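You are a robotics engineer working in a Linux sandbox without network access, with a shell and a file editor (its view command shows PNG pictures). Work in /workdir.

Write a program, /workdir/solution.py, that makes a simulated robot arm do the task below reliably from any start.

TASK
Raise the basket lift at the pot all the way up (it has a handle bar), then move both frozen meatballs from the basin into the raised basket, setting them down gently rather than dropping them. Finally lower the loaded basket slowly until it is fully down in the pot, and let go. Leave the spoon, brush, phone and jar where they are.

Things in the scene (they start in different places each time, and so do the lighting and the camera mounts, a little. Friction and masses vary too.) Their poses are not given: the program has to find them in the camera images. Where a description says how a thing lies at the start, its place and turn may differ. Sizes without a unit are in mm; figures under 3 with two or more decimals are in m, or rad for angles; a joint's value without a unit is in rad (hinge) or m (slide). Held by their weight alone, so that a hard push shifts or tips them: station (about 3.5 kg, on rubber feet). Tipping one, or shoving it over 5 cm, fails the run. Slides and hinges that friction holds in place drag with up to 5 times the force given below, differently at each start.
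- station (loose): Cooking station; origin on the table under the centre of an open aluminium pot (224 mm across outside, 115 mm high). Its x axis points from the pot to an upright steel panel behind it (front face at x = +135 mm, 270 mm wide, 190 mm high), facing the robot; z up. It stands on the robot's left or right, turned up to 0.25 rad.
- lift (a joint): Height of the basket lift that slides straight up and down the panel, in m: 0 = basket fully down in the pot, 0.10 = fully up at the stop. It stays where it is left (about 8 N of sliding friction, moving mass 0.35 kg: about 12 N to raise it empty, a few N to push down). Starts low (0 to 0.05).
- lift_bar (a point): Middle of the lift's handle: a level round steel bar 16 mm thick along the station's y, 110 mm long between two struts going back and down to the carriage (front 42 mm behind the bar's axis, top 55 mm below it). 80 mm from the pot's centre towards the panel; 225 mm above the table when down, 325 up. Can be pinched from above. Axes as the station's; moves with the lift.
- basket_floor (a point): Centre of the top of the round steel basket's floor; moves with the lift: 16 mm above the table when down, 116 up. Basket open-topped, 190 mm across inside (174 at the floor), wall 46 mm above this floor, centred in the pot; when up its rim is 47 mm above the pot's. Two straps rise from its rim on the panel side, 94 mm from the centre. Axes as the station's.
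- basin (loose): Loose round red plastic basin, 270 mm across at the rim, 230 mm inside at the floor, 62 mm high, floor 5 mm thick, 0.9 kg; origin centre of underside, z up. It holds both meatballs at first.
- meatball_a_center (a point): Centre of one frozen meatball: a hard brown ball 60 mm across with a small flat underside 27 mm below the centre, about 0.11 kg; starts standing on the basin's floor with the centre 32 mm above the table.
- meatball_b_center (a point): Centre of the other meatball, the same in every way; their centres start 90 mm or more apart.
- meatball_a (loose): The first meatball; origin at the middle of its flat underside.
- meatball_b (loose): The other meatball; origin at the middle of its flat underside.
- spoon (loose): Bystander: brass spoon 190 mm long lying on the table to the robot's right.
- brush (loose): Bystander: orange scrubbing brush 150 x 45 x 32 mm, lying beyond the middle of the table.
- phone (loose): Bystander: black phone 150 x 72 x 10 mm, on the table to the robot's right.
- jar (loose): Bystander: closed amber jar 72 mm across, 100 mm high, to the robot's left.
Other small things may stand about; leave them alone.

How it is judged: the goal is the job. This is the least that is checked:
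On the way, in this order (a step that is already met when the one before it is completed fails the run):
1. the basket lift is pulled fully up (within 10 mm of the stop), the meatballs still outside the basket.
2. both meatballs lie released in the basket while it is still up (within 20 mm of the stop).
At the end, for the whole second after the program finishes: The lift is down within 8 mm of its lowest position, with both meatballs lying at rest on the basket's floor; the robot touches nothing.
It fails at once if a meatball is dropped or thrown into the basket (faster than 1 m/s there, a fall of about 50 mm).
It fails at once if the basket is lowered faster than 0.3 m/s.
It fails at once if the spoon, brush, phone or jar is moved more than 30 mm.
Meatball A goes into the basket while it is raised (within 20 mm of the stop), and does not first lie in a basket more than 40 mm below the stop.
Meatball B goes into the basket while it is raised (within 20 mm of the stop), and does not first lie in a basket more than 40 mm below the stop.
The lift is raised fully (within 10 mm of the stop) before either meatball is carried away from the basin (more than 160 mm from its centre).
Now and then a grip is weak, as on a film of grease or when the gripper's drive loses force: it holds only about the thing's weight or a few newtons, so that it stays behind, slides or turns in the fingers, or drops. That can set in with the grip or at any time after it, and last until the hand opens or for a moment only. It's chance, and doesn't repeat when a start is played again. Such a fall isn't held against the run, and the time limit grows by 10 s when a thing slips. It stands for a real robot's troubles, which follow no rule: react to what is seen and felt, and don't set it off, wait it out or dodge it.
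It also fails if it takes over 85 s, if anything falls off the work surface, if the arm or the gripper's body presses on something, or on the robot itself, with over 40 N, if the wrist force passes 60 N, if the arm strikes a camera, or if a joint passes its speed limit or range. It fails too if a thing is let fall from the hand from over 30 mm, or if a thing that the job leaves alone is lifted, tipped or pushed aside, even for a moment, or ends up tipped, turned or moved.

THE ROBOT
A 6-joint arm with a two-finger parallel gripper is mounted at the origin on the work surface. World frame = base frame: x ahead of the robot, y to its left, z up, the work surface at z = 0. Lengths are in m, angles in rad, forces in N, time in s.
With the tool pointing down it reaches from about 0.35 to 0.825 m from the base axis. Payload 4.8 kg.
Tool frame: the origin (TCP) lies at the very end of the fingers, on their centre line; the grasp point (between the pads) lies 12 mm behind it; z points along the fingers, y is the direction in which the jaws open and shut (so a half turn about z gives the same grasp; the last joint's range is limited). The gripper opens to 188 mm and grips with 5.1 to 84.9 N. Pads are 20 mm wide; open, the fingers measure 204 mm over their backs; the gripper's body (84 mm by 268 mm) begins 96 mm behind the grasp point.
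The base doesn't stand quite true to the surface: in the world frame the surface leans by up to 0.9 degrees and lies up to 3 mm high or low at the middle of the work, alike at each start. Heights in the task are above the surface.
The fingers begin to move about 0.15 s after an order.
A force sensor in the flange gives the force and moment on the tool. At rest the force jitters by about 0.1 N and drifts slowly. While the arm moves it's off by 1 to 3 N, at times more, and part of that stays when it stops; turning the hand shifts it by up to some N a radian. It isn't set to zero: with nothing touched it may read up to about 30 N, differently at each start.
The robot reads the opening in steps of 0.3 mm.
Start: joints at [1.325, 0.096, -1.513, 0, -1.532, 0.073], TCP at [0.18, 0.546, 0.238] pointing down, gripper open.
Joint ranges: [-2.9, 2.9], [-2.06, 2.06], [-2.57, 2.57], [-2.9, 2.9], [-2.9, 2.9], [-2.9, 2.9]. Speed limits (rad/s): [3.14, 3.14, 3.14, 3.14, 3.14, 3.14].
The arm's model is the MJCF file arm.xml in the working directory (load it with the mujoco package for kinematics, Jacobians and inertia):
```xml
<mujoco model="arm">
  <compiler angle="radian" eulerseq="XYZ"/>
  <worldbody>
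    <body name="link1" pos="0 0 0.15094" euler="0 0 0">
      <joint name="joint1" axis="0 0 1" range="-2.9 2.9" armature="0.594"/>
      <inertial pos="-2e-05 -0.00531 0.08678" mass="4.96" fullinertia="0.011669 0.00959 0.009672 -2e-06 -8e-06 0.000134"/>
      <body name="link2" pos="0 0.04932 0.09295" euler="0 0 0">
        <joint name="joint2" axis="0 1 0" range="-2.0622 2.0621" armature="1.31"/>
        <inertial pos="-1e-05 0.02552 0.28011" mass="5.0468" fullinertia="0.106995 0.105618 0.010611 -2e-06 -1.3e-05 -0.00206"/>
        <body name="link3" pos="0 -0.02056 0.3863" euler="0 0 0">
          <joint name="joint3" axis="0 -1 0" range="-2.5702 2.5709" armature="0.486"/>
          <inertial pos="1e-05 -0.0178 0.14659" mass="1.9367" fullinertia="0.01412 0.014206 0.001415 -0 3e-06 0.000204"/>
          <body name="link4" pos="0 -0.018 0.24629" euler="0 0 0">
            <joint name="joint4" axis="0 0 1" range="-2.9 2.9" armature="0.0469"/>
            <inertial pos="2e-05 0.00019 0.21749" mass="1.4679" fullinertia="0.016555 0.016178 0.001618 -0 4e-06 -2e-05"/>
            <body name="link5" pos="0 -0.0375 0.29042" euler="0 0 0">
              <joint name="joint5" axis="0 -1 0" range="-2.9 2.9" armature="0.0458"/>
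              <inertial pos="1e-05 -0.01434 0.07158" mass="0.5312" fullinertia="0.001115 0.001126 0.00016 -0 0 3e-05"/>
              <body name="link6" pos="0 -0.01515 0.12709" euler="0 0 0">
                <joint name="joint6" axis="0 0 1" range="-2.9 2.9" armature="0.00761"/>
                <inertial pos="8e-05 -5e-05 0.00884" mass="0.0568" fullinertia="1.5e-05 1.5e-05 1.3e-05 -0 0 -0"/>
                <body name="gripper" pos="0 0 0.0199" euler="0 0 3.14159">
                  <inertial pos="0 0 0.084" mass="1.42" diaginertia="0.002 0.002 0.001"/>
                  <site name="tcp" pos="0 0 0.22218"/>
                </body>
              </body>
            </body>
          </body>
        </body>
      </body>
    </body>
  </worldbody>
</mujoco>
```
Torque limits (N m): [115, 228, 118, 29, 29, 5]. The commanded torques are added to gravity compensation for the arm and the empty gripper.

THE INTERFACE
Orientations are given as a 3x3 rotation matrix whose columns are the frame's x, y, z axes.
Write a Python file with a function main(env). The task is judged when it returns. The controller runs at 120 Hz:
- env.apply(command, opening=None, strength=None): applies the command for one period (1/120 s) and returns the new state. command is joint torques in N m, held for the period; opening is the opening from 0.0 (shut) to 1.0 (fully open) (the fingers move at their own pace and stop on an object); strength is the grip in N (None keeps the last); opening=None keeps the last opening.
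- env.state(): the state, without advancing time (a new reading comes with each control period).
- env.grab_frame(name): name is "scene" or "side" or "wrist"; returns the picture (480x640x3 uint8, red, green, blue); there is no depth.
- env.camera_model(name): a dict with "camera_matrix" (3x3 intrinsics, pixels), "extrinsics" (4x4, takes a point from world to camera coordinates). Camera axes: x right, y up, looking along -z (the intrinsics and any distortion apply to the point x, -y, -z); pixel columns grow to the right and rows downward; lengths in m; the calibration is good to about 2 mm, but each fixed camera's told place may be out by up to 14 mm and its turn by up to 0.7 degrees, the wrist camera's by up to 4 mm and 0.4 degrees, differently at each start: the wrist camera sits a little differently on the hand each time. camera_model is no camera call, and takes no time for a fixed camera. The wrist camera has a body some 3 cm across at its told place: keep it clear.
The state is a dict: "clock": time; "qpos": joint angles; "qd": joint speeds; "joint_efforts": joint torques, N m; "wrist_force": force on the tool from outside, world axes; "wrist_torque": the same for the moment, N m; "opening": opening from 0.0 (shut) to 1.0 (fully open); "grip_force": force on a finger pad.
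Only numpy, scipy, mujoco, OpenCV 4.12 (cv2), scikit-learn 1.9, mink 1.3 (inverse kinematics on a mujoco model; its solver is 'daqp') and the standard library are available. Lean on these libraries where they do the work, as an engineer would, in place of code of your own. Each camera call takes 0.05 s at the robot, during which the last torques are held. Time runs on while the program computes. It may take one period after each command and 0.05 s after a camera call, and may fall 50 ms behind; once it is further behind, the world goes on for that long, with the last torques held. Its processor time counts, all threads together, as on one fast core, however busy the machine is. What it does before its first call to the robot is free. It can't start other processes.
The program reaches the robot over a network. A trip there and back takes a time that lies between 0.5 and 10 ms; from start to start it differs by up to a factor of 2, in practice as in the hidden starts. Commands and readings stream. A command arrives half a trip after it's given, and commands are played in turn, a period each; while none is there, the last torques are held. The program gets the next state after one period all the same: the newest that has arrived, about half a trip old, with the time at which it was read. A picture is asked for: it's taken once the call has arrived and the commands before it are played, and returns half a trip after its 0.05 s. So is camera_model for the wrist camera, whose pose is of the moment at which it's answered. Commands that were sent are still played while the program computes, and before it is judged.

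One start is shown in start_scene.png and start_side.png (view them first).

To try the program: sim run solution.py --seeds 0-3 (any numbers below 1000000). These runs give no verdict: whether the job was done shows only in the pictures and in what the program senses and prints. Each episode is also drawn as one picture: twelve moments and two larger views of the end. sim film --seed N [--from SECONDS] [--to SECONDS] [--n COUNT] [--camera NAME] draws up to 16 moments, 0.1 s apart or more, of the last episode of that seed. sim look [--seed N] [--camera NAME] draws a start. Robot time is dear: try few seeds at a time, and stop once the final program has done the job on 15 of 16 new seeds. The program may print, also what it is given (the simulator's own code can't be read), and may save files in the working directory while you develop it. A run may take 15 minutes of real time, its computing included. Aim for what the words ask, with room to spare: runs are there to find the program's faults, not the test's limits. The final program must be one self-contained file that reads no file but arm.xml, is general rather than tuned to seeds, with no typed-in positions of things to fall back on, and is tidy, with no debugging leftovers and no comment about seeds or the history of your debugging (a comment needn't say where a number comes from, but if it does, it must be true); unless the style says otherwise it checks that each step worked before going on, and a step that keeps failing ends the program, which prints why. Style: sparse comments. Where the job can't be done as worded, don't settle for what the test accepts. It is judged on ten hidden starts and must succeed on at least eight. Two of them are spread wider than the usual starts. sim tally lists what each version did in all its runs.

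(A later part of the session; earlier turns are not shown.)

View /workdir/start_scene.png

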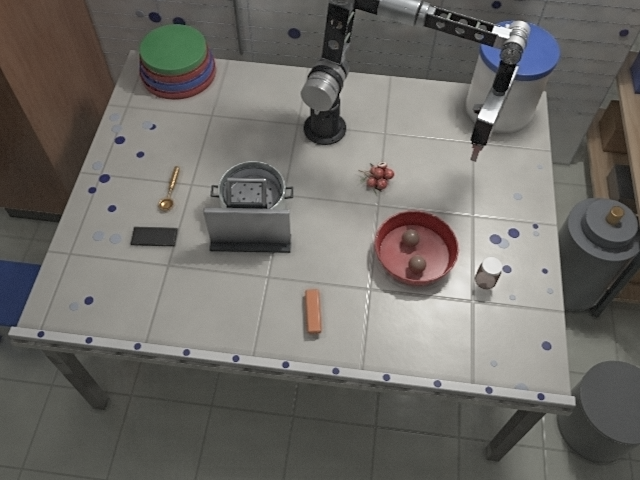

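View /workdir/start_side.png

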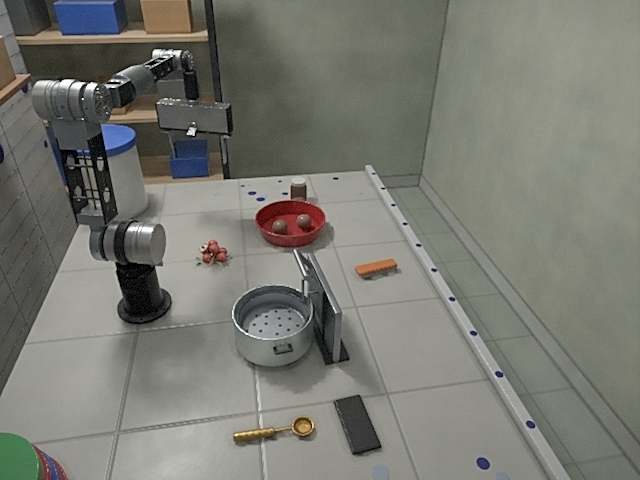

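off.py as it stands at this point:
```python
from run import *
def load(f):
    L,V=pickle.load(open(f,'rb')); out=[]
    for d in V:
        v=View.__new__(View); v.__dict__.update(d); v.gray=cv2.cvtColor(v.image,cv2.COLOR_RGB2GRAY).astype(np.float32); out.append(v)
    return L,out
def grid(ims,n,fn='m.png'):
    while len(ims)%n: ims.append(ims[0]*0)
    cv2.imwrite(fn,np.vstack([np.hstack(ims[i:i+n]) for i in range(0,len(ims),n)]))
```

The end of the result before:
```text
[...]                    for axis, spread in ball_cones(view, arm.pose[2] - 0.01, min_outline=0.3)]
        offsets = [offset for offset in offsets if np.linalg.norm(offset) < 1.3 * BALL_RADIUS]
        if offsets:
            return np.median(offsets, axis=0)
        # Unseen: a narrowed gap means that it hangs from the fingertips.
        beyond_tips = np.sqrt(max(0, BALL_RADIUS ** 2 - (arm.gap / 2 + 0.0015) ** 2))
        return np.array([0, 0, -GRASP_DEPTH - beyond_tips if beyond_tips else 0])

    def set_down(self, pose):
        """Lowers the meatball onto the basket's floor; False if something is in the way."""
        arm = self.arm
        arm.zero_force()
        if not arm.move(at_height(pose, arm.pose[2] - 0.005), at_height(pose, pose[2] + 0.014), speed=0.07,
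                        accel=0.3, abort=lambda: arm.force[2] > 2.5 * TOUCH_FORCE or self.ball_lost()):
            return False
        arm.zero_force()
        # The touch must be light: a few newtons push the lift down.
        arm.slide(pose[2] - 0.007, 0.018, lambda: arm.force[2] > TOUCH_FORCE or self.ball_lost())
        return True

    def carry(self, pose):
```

```bash
cd /workdir; sim run solution.py --seeds 500-505 | tee a.txt | grep -v -e drawn -e printed
```

```text
seed 500: ran (49.98 s, 0.23 s of it while the program computed)
  peaks (forces smoothed over 0.04 s; joint_speed as a share of its limit): {'wrist_N': 23.56, 'joint_speed': 0.6}
    Lift at 104 mm with 0 of 2 meatballs.
    Lift at 104 mm with 1 of 2 meatballs.
    Lift at 103 mm with 2 of 2 meatballs.
    Lift at 4 mm with 2 of 2 meatballs.
    Done: both meatballs are in the lowered basket.
seed 501: ran (52.75 s, 0.23 s of it while the program computed)
  peaks (forces smoothed over 0.04 s; joint_speed as a share of its limit): {'wrist_N': 23.75, 'joint_speed': 0.59}
    Lift at 101 mm with 0 of 2 meatballs.
    Lift at 101 mm with 1 of 2 meatballs.
    No firm hold on the meatball; trying again.
    Lift at 101 mm with 2 of 2 meatballs.
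    Lift at 0 mm with 2 of 2 meatballs.
    Done: both meatballs are in the lowered basket.
seed 502: ran (49.06 s, 0.22 s of it while the program computed)
  peaks (forces smoothed over 0.04 s; joint_speed as a share of its limit): {'wrist_N': 23.72, 'joint_speed': 0.65}
    Lift at 103 mm with 0 of 2 meatballs.
    Lift at 103 mm with 1 of 2 meatballs.
    Lift at 103 mm with 2 of 2 meatballs.
    Lift at 2 mm with 2 of 2 meatballs.
    Done: both meatballs are in the lowered basket.
seed 503: ran (48.1 s, 0.22 s of it while the program computed)
  peaks (forces smoothed over 0.04 s; joint_speed as a share of its limit): {'wrist_N': 23.98, 'joint_speed': 0.6}
    Lift at 102 mm with 0 of 2 meatballs.
    Lift at 102 mm with 1 of 2 meatballs.
    Lift at 102 mm with 2 of 2 meatballs.
    Lift at 2 mm with 2 of 2 meatballs.
    Done: both meatballs are in the lowered basket.
seed 504: ran (48.58 s, 0.17 s of it while the program computed)
  peaks (forces smoothed over 0.04 s; joint_speed as a share of its limit): {'wrist_N': 23.74, 'joint_speed': 0.61}
    Lift at 102 mm with 0 of 2 meatballs.
    Lift at 102 mm with 1 of 2 meatballs.
    Lift at 102 mm with 2 of 2 meatballs.
    Lift at 1 mm with 2 of 2 meatballs.
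    Done: both meatballs are in the lowered basket.
seed 505: ran (50.53 s, 0.23 s of it while the program computed)
  peaks (forces smoothed over 0.04 s; joint_speed as a share of its limit): {'wrist_N': 21.49, 'joint_speed': 0.62}
    Lift at 104 mm with 0 of 2 meatballs.
    Lift at 103 mm with 1 of 2 meatballs.
    Lift at 103 mm with 2 of 2 meatballs.
    Lift at 2 mm with 2 of 2 meatballs.
    Done: both meatballs are in the lowered basket.
6 run
```

```bash
cd /workdir; sim run solution.py --seeds 506-510 | tee -a a.txt | grep -v -e drawn -e printed; sim film --seed 501 --from 28 --to 35.5 --n 16 --camera wrist | tee o.txt; cp $(awk '{print $2}' o.txt) m.png
```

View /workdir/m.png

```text
seed 506: ran (49.07 s, 0.17 s of it while the program computed)
  peaks (forces smoothed over 0.04 s; joint_speed as a share of its limit): {'wrist_N': 23.59, 'joint_speed': 0.62}
    Lift at 101 mm with 0 of 2 meatballs.
    Lift at 101 mm with 1 of 2 meatballs.
    Lift at 102 mm with 2 of 2 meatballs.
    Lift at 2 mm with 2 of 2 meatballs.
    Done: both meatballs are in the lowered basket.
seed 507: ran (48.73 s, 0.23 s of it while the program computed)
  peaks (forces smoothed over 0.04 s; joint_speed as a share of its limit): {'wrist_N': 23.44, 'joint_speed': 0.64}
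    Lift at 100 mm with 0 of 2 meatballs.
    Lift at 100 mm with 1 of 2 meatballs.
    Lift at 100 mm with 2 of 2 meatballs.
    Lift at 0 mm with 2 of 2 meatballs.
    Done: both meatballs are in the lowered basket.
seed 508: ran (52.3 s, 0.22 s of it while the program computed)
  peaks (forces smoothed over 0.04 s; joint_speed as a share of its limit): {'wrist_N': 23.25, 'joint_speed': 0.64}
    Lift at 101 mm with 0 of 2 meatballs.
    Lift at 101 mm with 1 of 2 meatballs.
    Lift at 101 mm with 2 of 2 meatballs.
    Lift at 0 mm with 2 of 2 meatballs.
    Done: both meatballs are in the lowered basket.
seed 509: ran (55.72 s, 0.24 s of it while the program computed)
  peaks (forces smoothed over 0.04 s; joint_speed as a share of its limit): {'wrist_N': 23.78, 'joint_speed': 0.63}
    Lift at 102 mm with 0 of 2 meatballs.
    Lift at 102 mm with 1 of 2 meatballs.
    No firm hold on the meatball; trying again.
    Lift at 102 mm with 2 of 2 meatballs.
    Lift at 2 mm with 2 of 2 meatballs.
    Done: both meatballs are in the lowered basket.
seed 510: ran (47.78 s, 0.17 s of it while the program computed)
  peaks (forces smoothed over 0.04 s; joint_speed as a share of its limit): {'wrist_N': 23.81, 'joint_speed': 0.61}
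    Lift at 102 mm with 0 of 2 meatballs.
    Lift at 102 mm with 1 of 2 meatballs.
    Lift at 102 mm with 2 of 2 meatballs.
    Lift at 1 mm with 2 of 2 meatballs.
    Done: both meatballs are in the lowered basket.
5 run
picture: /workdir/pics/part_2_501.png
```

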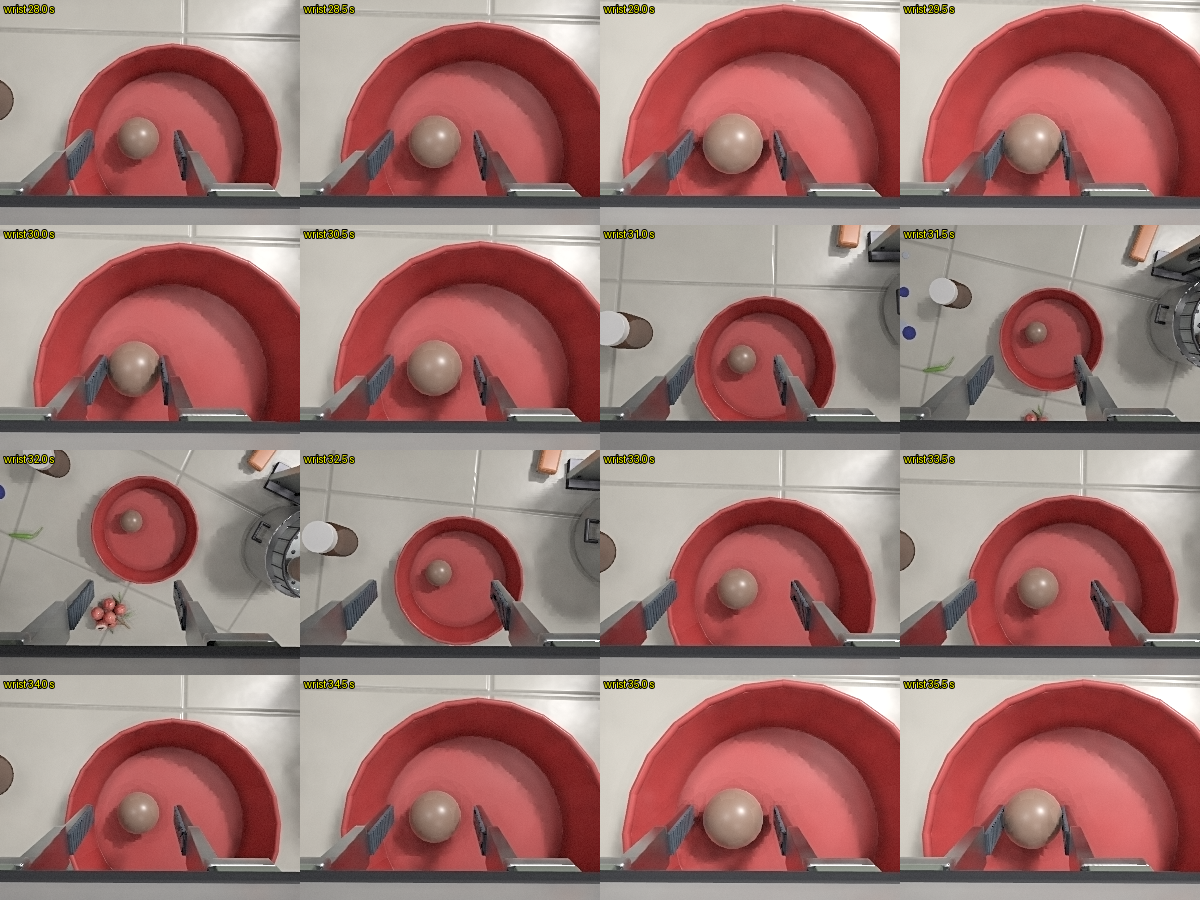

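```bash
cd /workdir; sim run solution.py --seeds 511-515 | tee -a a.txt | grep -v -e drawn -e printed; python -c "
from off import grid
import cv2,numpy as np
F=[cv2.imread(l.split()[-1]) for l in open('a.txt') if 'drawn' in l]
grid([np.hstack([f[:225,:300][30:190,30:270],f[450:675,900:][30:190,30:270],cv2.resize(f[675:975,100:500],(213,160),interpolation=cv2.INTER_AREA)]) for f in F],3)"; sim tally | tail -40
```

View /workdir/m.png

```text
seed 511: ran (50.78 s, 0.17 s of it while the program computed)
  peaks (forces smoothed over 0.04 s; joint_speed as a share of its limit): {'wrist_N': 23.98, 'joint_speed': 0.6}
    Lift at 101 mm with 0 of 2 meatballs.
    Lift at 101 mm with 1 of 2 meatballs.
    Lift at 102 mm with 2 of 2 meatballs.
    Lift at 1 mm with 2 of 2 meatballs.
    Done: both meatballs are in the lowered basket.
seed 512: ran (48.68 s, 0.22 s of it while the program computed)
  peaks (forces smoothed over 0.04 s; joint_speed as a share of its limit): {'wrist_N': 23.59, 'joint_speed': 0.62}
    Lift at 101 mm with 0 of 2 meatballs.
    Lift at 101 mm with 1 of 2 meatballs.
    Lift at 100 mm with 2 of 2 meatballs.
    Lift at 1 mm with 2 of 2 meatballs.
    Done: both meatballs are in the lowered basket.
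seed 513: ran (50.39 s, 0.23 s of it while the program computed)
  peaks (forces smoothed over 0.04 s; joint_speed as a share of its limit): {'wrist_N': 23.45, 'joint_speed': 0.64}
    Lift at 102 mm with 0 of 2 meatballs.
    Lift at 102 mm with 1 of 2 meatballs.
    Lift at 102 mm with 2 of 2 meatballs.
    Lift at 2 mm with 2 of 2 meatballs.
    Done: both meatballs are in the lowered basket.
seed 514: ran (47.92 s, 0.23 s of it while the program computed)
  peaks (forces smoothed over 0.04 s; joint_speed as a share of its limit): {'wrist_N': 23.71, 'joint_speed': 0.6}
    Lift at 103 mm with 0 of 2 meatballs.
    Lift at 103 mm with 1 of 2 meatballs.
    Lift at 102 mm with 2 of 2 meatballs.
    Lift at 2 mm with 2 of 2 meatballs.
    Done: both meatballs are in the lowered basket.
seed 515: ran (41.95 s, 0.62 s of it while the program computed)
  peaks (forces smoothed over 0.04 s; joint_speed as a share of its limit): {'wrist_N': 38.69, 'joint_speed': 0.6}
    Lift at 93 mm with 0 of 2 meatballs.
    The lift is short of its stop; trying again.
    Lift at 93 mm with 0 of 2 meatballs.
    The lift is short of its stop; trying again.
    Lift at 93 mm with 0 of 2 meatballs.
    The lift is short of its stop; trying again.
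    Lift at 95 mm with 0 of 2 meatballs.
    The lift is short of its stop; trying again.
    Stopped: the lift stays at 0.095 m instead of 0.100 m.
5 run
versions 1-4: 8 runs
version 5, run.py: 3 runs, on seeds 2-4; peak wrist force 27 N, highest fall 0 mm, largest shift of a thing to be left alone 0 mm
version 6, run.py: 3 runs, on seeds 4-6; peak wrist force 25 N, highest fall 0 mm, largest shift of a thing to be left alone 0 mm
version 7, run.py: 4 runs, on seeds 107,112,118,120; peak wrist force 24 N, highest fall 0 mm, largest shift of a thing to be left alone 0 mm
version 8, f1.py: 1 runs, on seeds 139; peak wrist force 24 N, highest fall 0 mm, largest shift of a thing to be left alone 0 mm
version 9, f2.py: 1 runs, on seeds 116; peak wrist force 24 N, highest fall 206 mm, largest shift of a thing to be left alone 0 mm
version 10, solution.py: 10 runs, on seeds 200-209; peak wrist force 24 N, highest fall 0 mm, largest shift of a thing to be left alone 0 mm
version 11, f3.py: 1 runs, on seeds 209; peak wrist force 7 N, highest fall 0 mm, largest shift of a thing to be left alone 0 mm
version 12, f3.py: 10 runs, on seeds 105,108,111,117,121,123,127,130-131,137; peak wrist force 7 N, highest fall 0 mm, largest shift of a thing to be left alone 0 mm
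version 13, solution.py: 6 runs, on seeds 300-305; peak wrist force 24 N, highest fall 0 mm, largest shift of a thing to be left alone 0 mm
version 14, f3.py: 1 runs, on seeds 301; peak wrist force 24 N, highest fall 0 mm, largest shift of a thing to be left alone 0 mm
version 15, solution.py: 12 runs, on seeds 301,400-410; peak wrist force 24 N, highest fall 0 mm, largest shift of a thing to be left alone 0 mm
version 16, solution.py as it stands: 16 runs, on seeds 500-515; peak wrist force 39 N, highest fall 2 mm, largest shift of a thing to be left alone 2 mm
```

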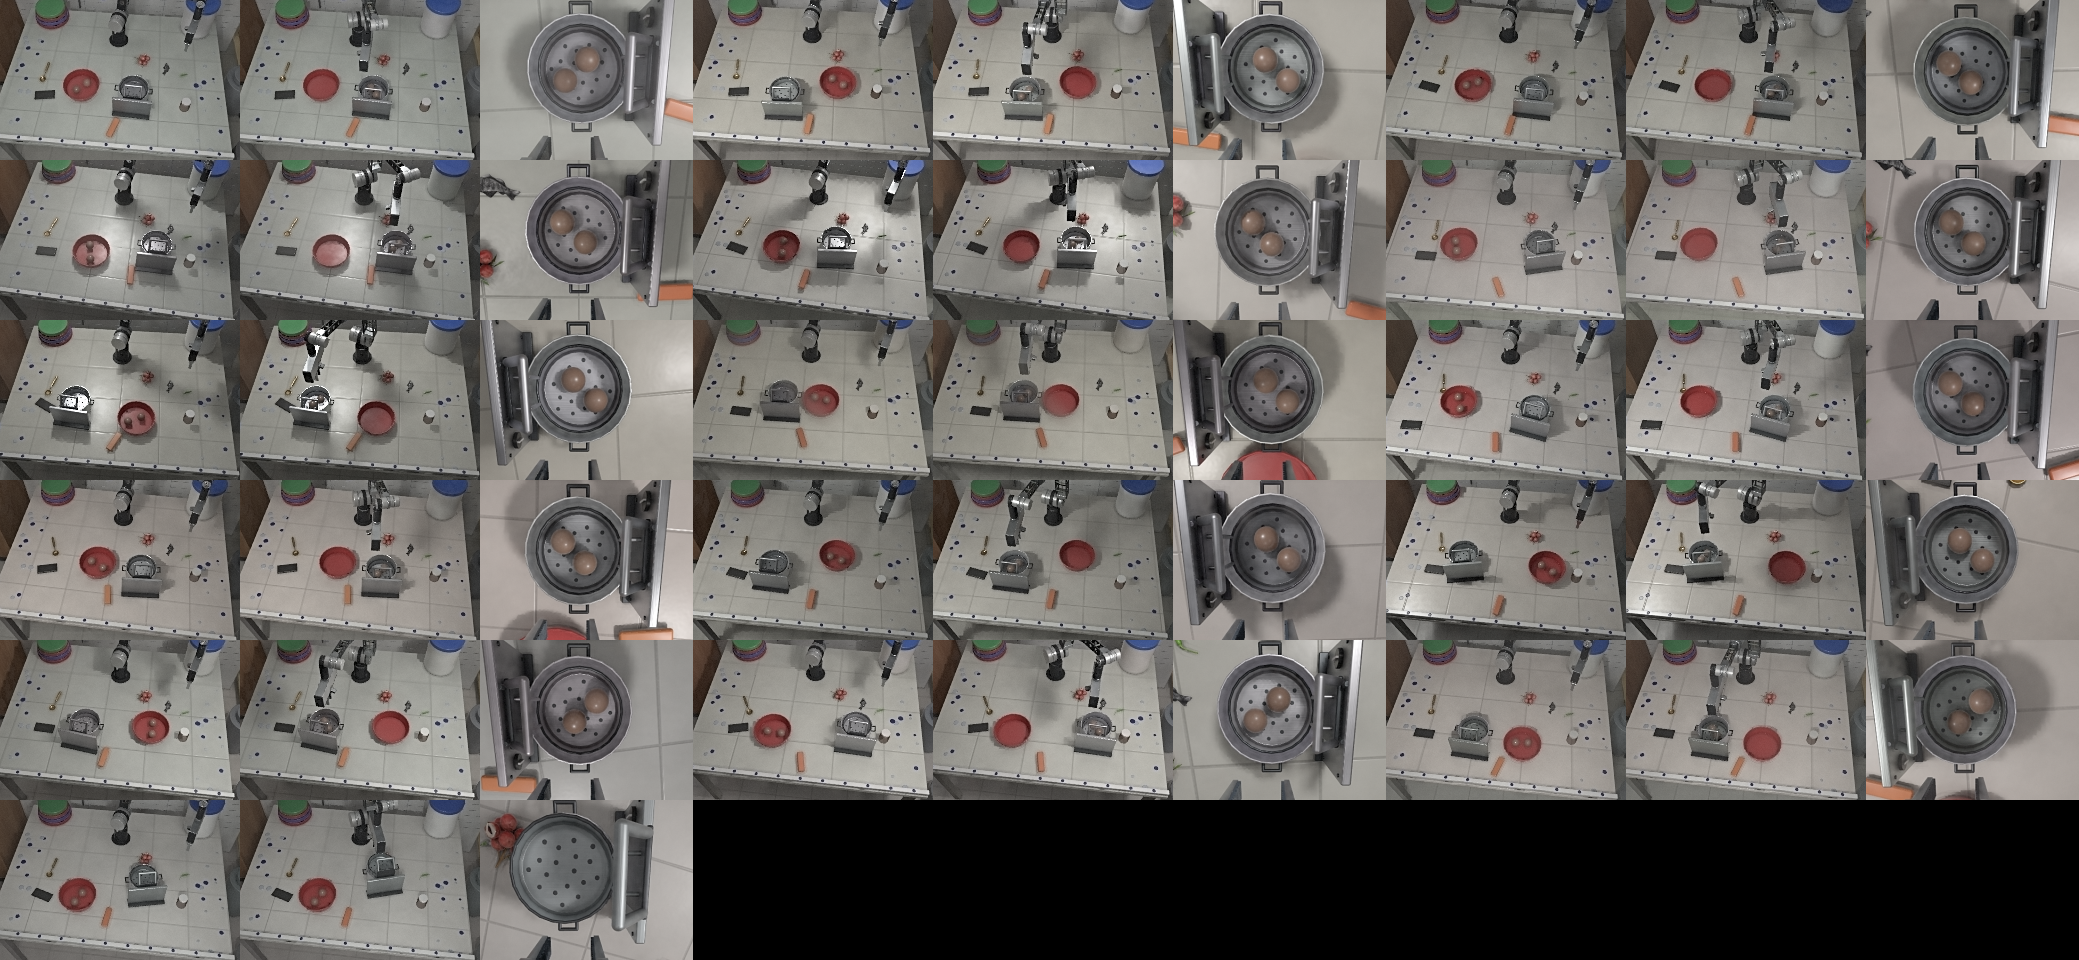

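```bash
cd /workdir; sim film --seed 515 --from 2.7 --to 41.7 --n 16 --camera wrist | tee o.txt; cp $(awk '{print $2}' o.txt) m.png; cp pics/film_*_515.png p.png; mkdir -p scratch; mv base.py dev.py ed.py f?.py inj.txt off.py old.py p1.py pl.py plot.py probe.py run.py t?.py wrap.txt looks.txt a.txt o.txt data scratch/; ls
```

View /workdir/m.png

View /workdir/p.png

```text
picture: /workdir/pics/part_3_515.png
arm.xml
m.png
p.png
pics
scratch
solution.py
start_scene.png
start_side.png
```

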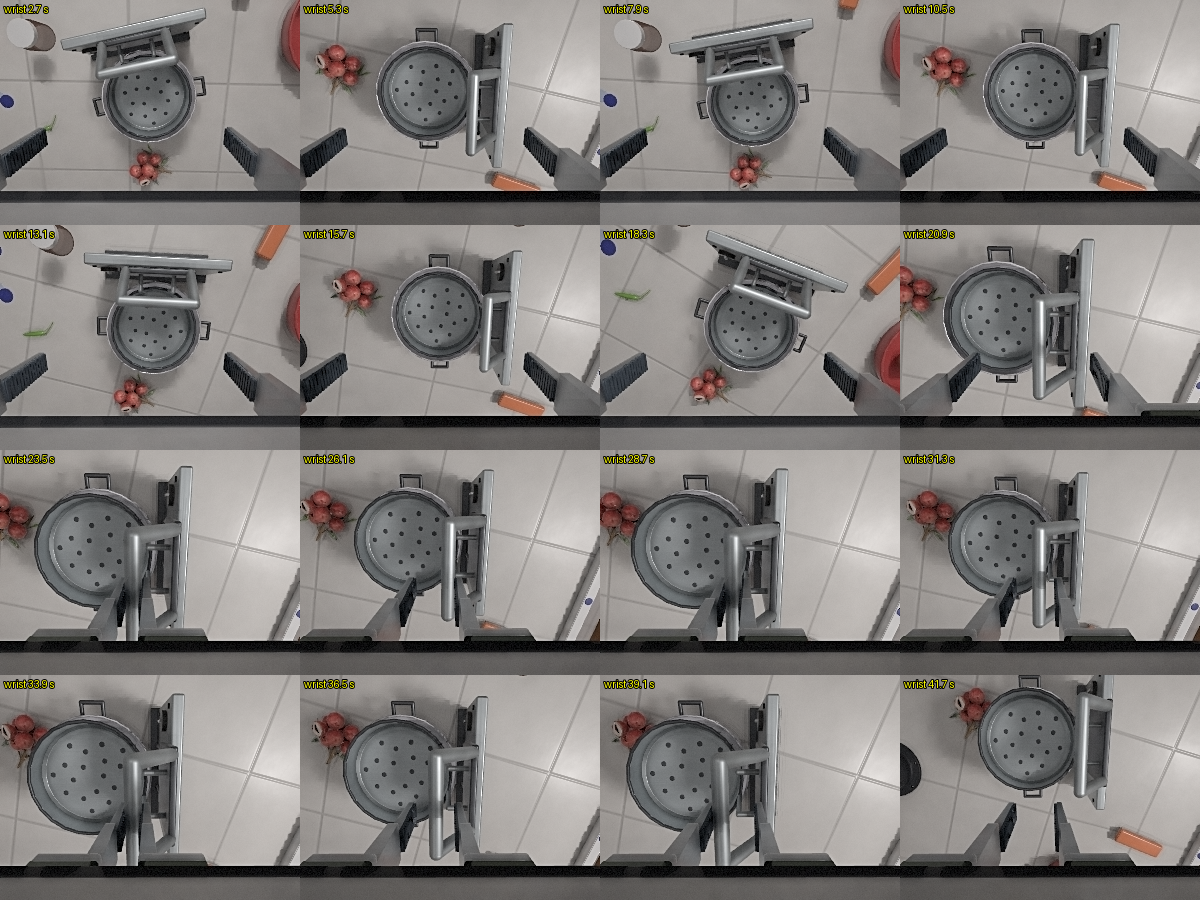

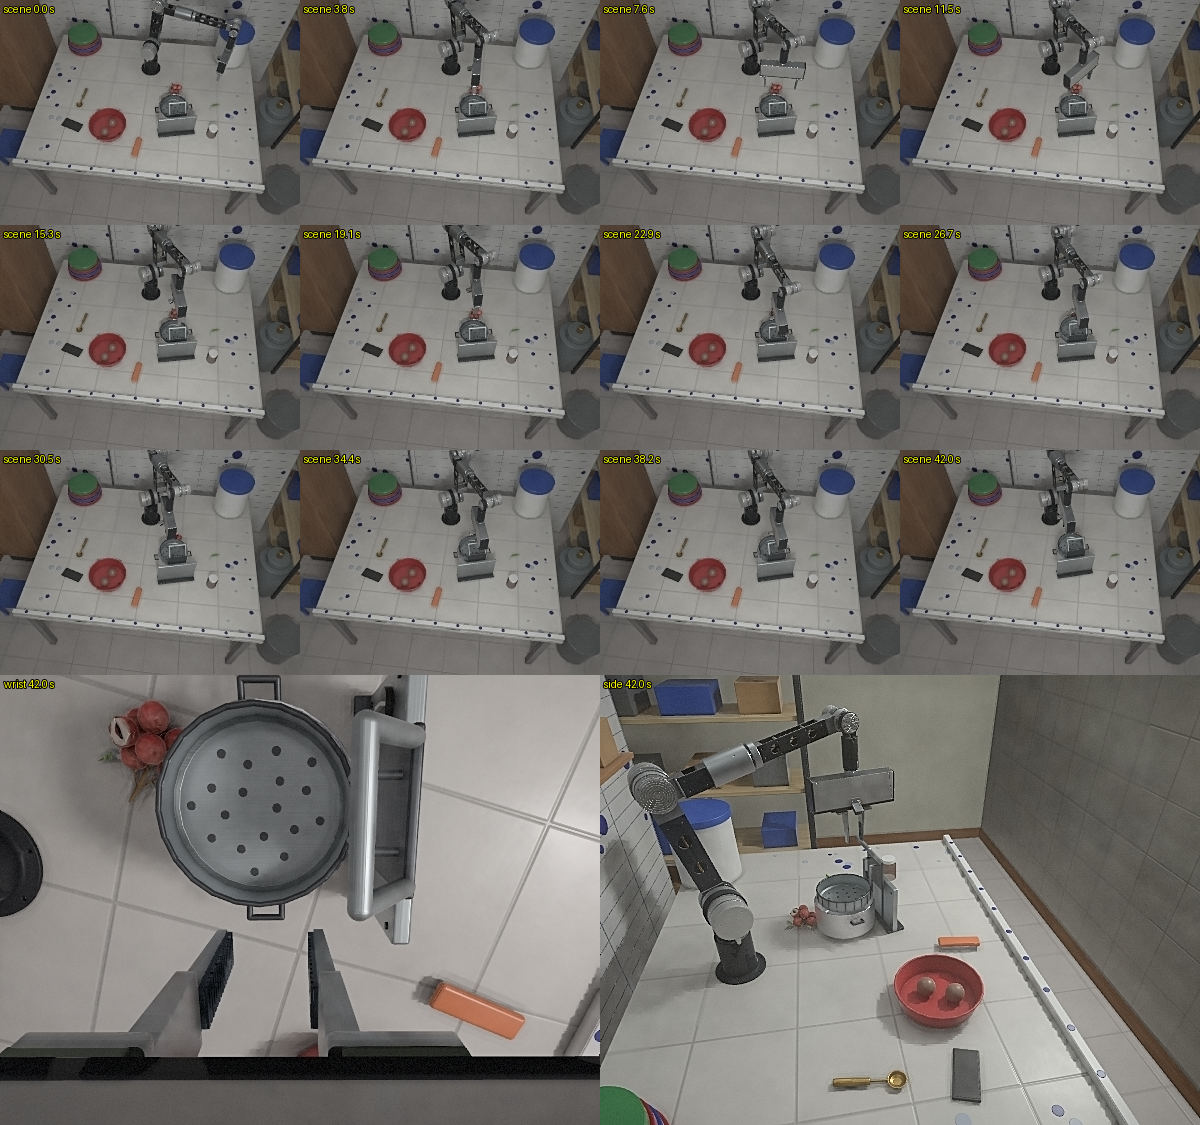

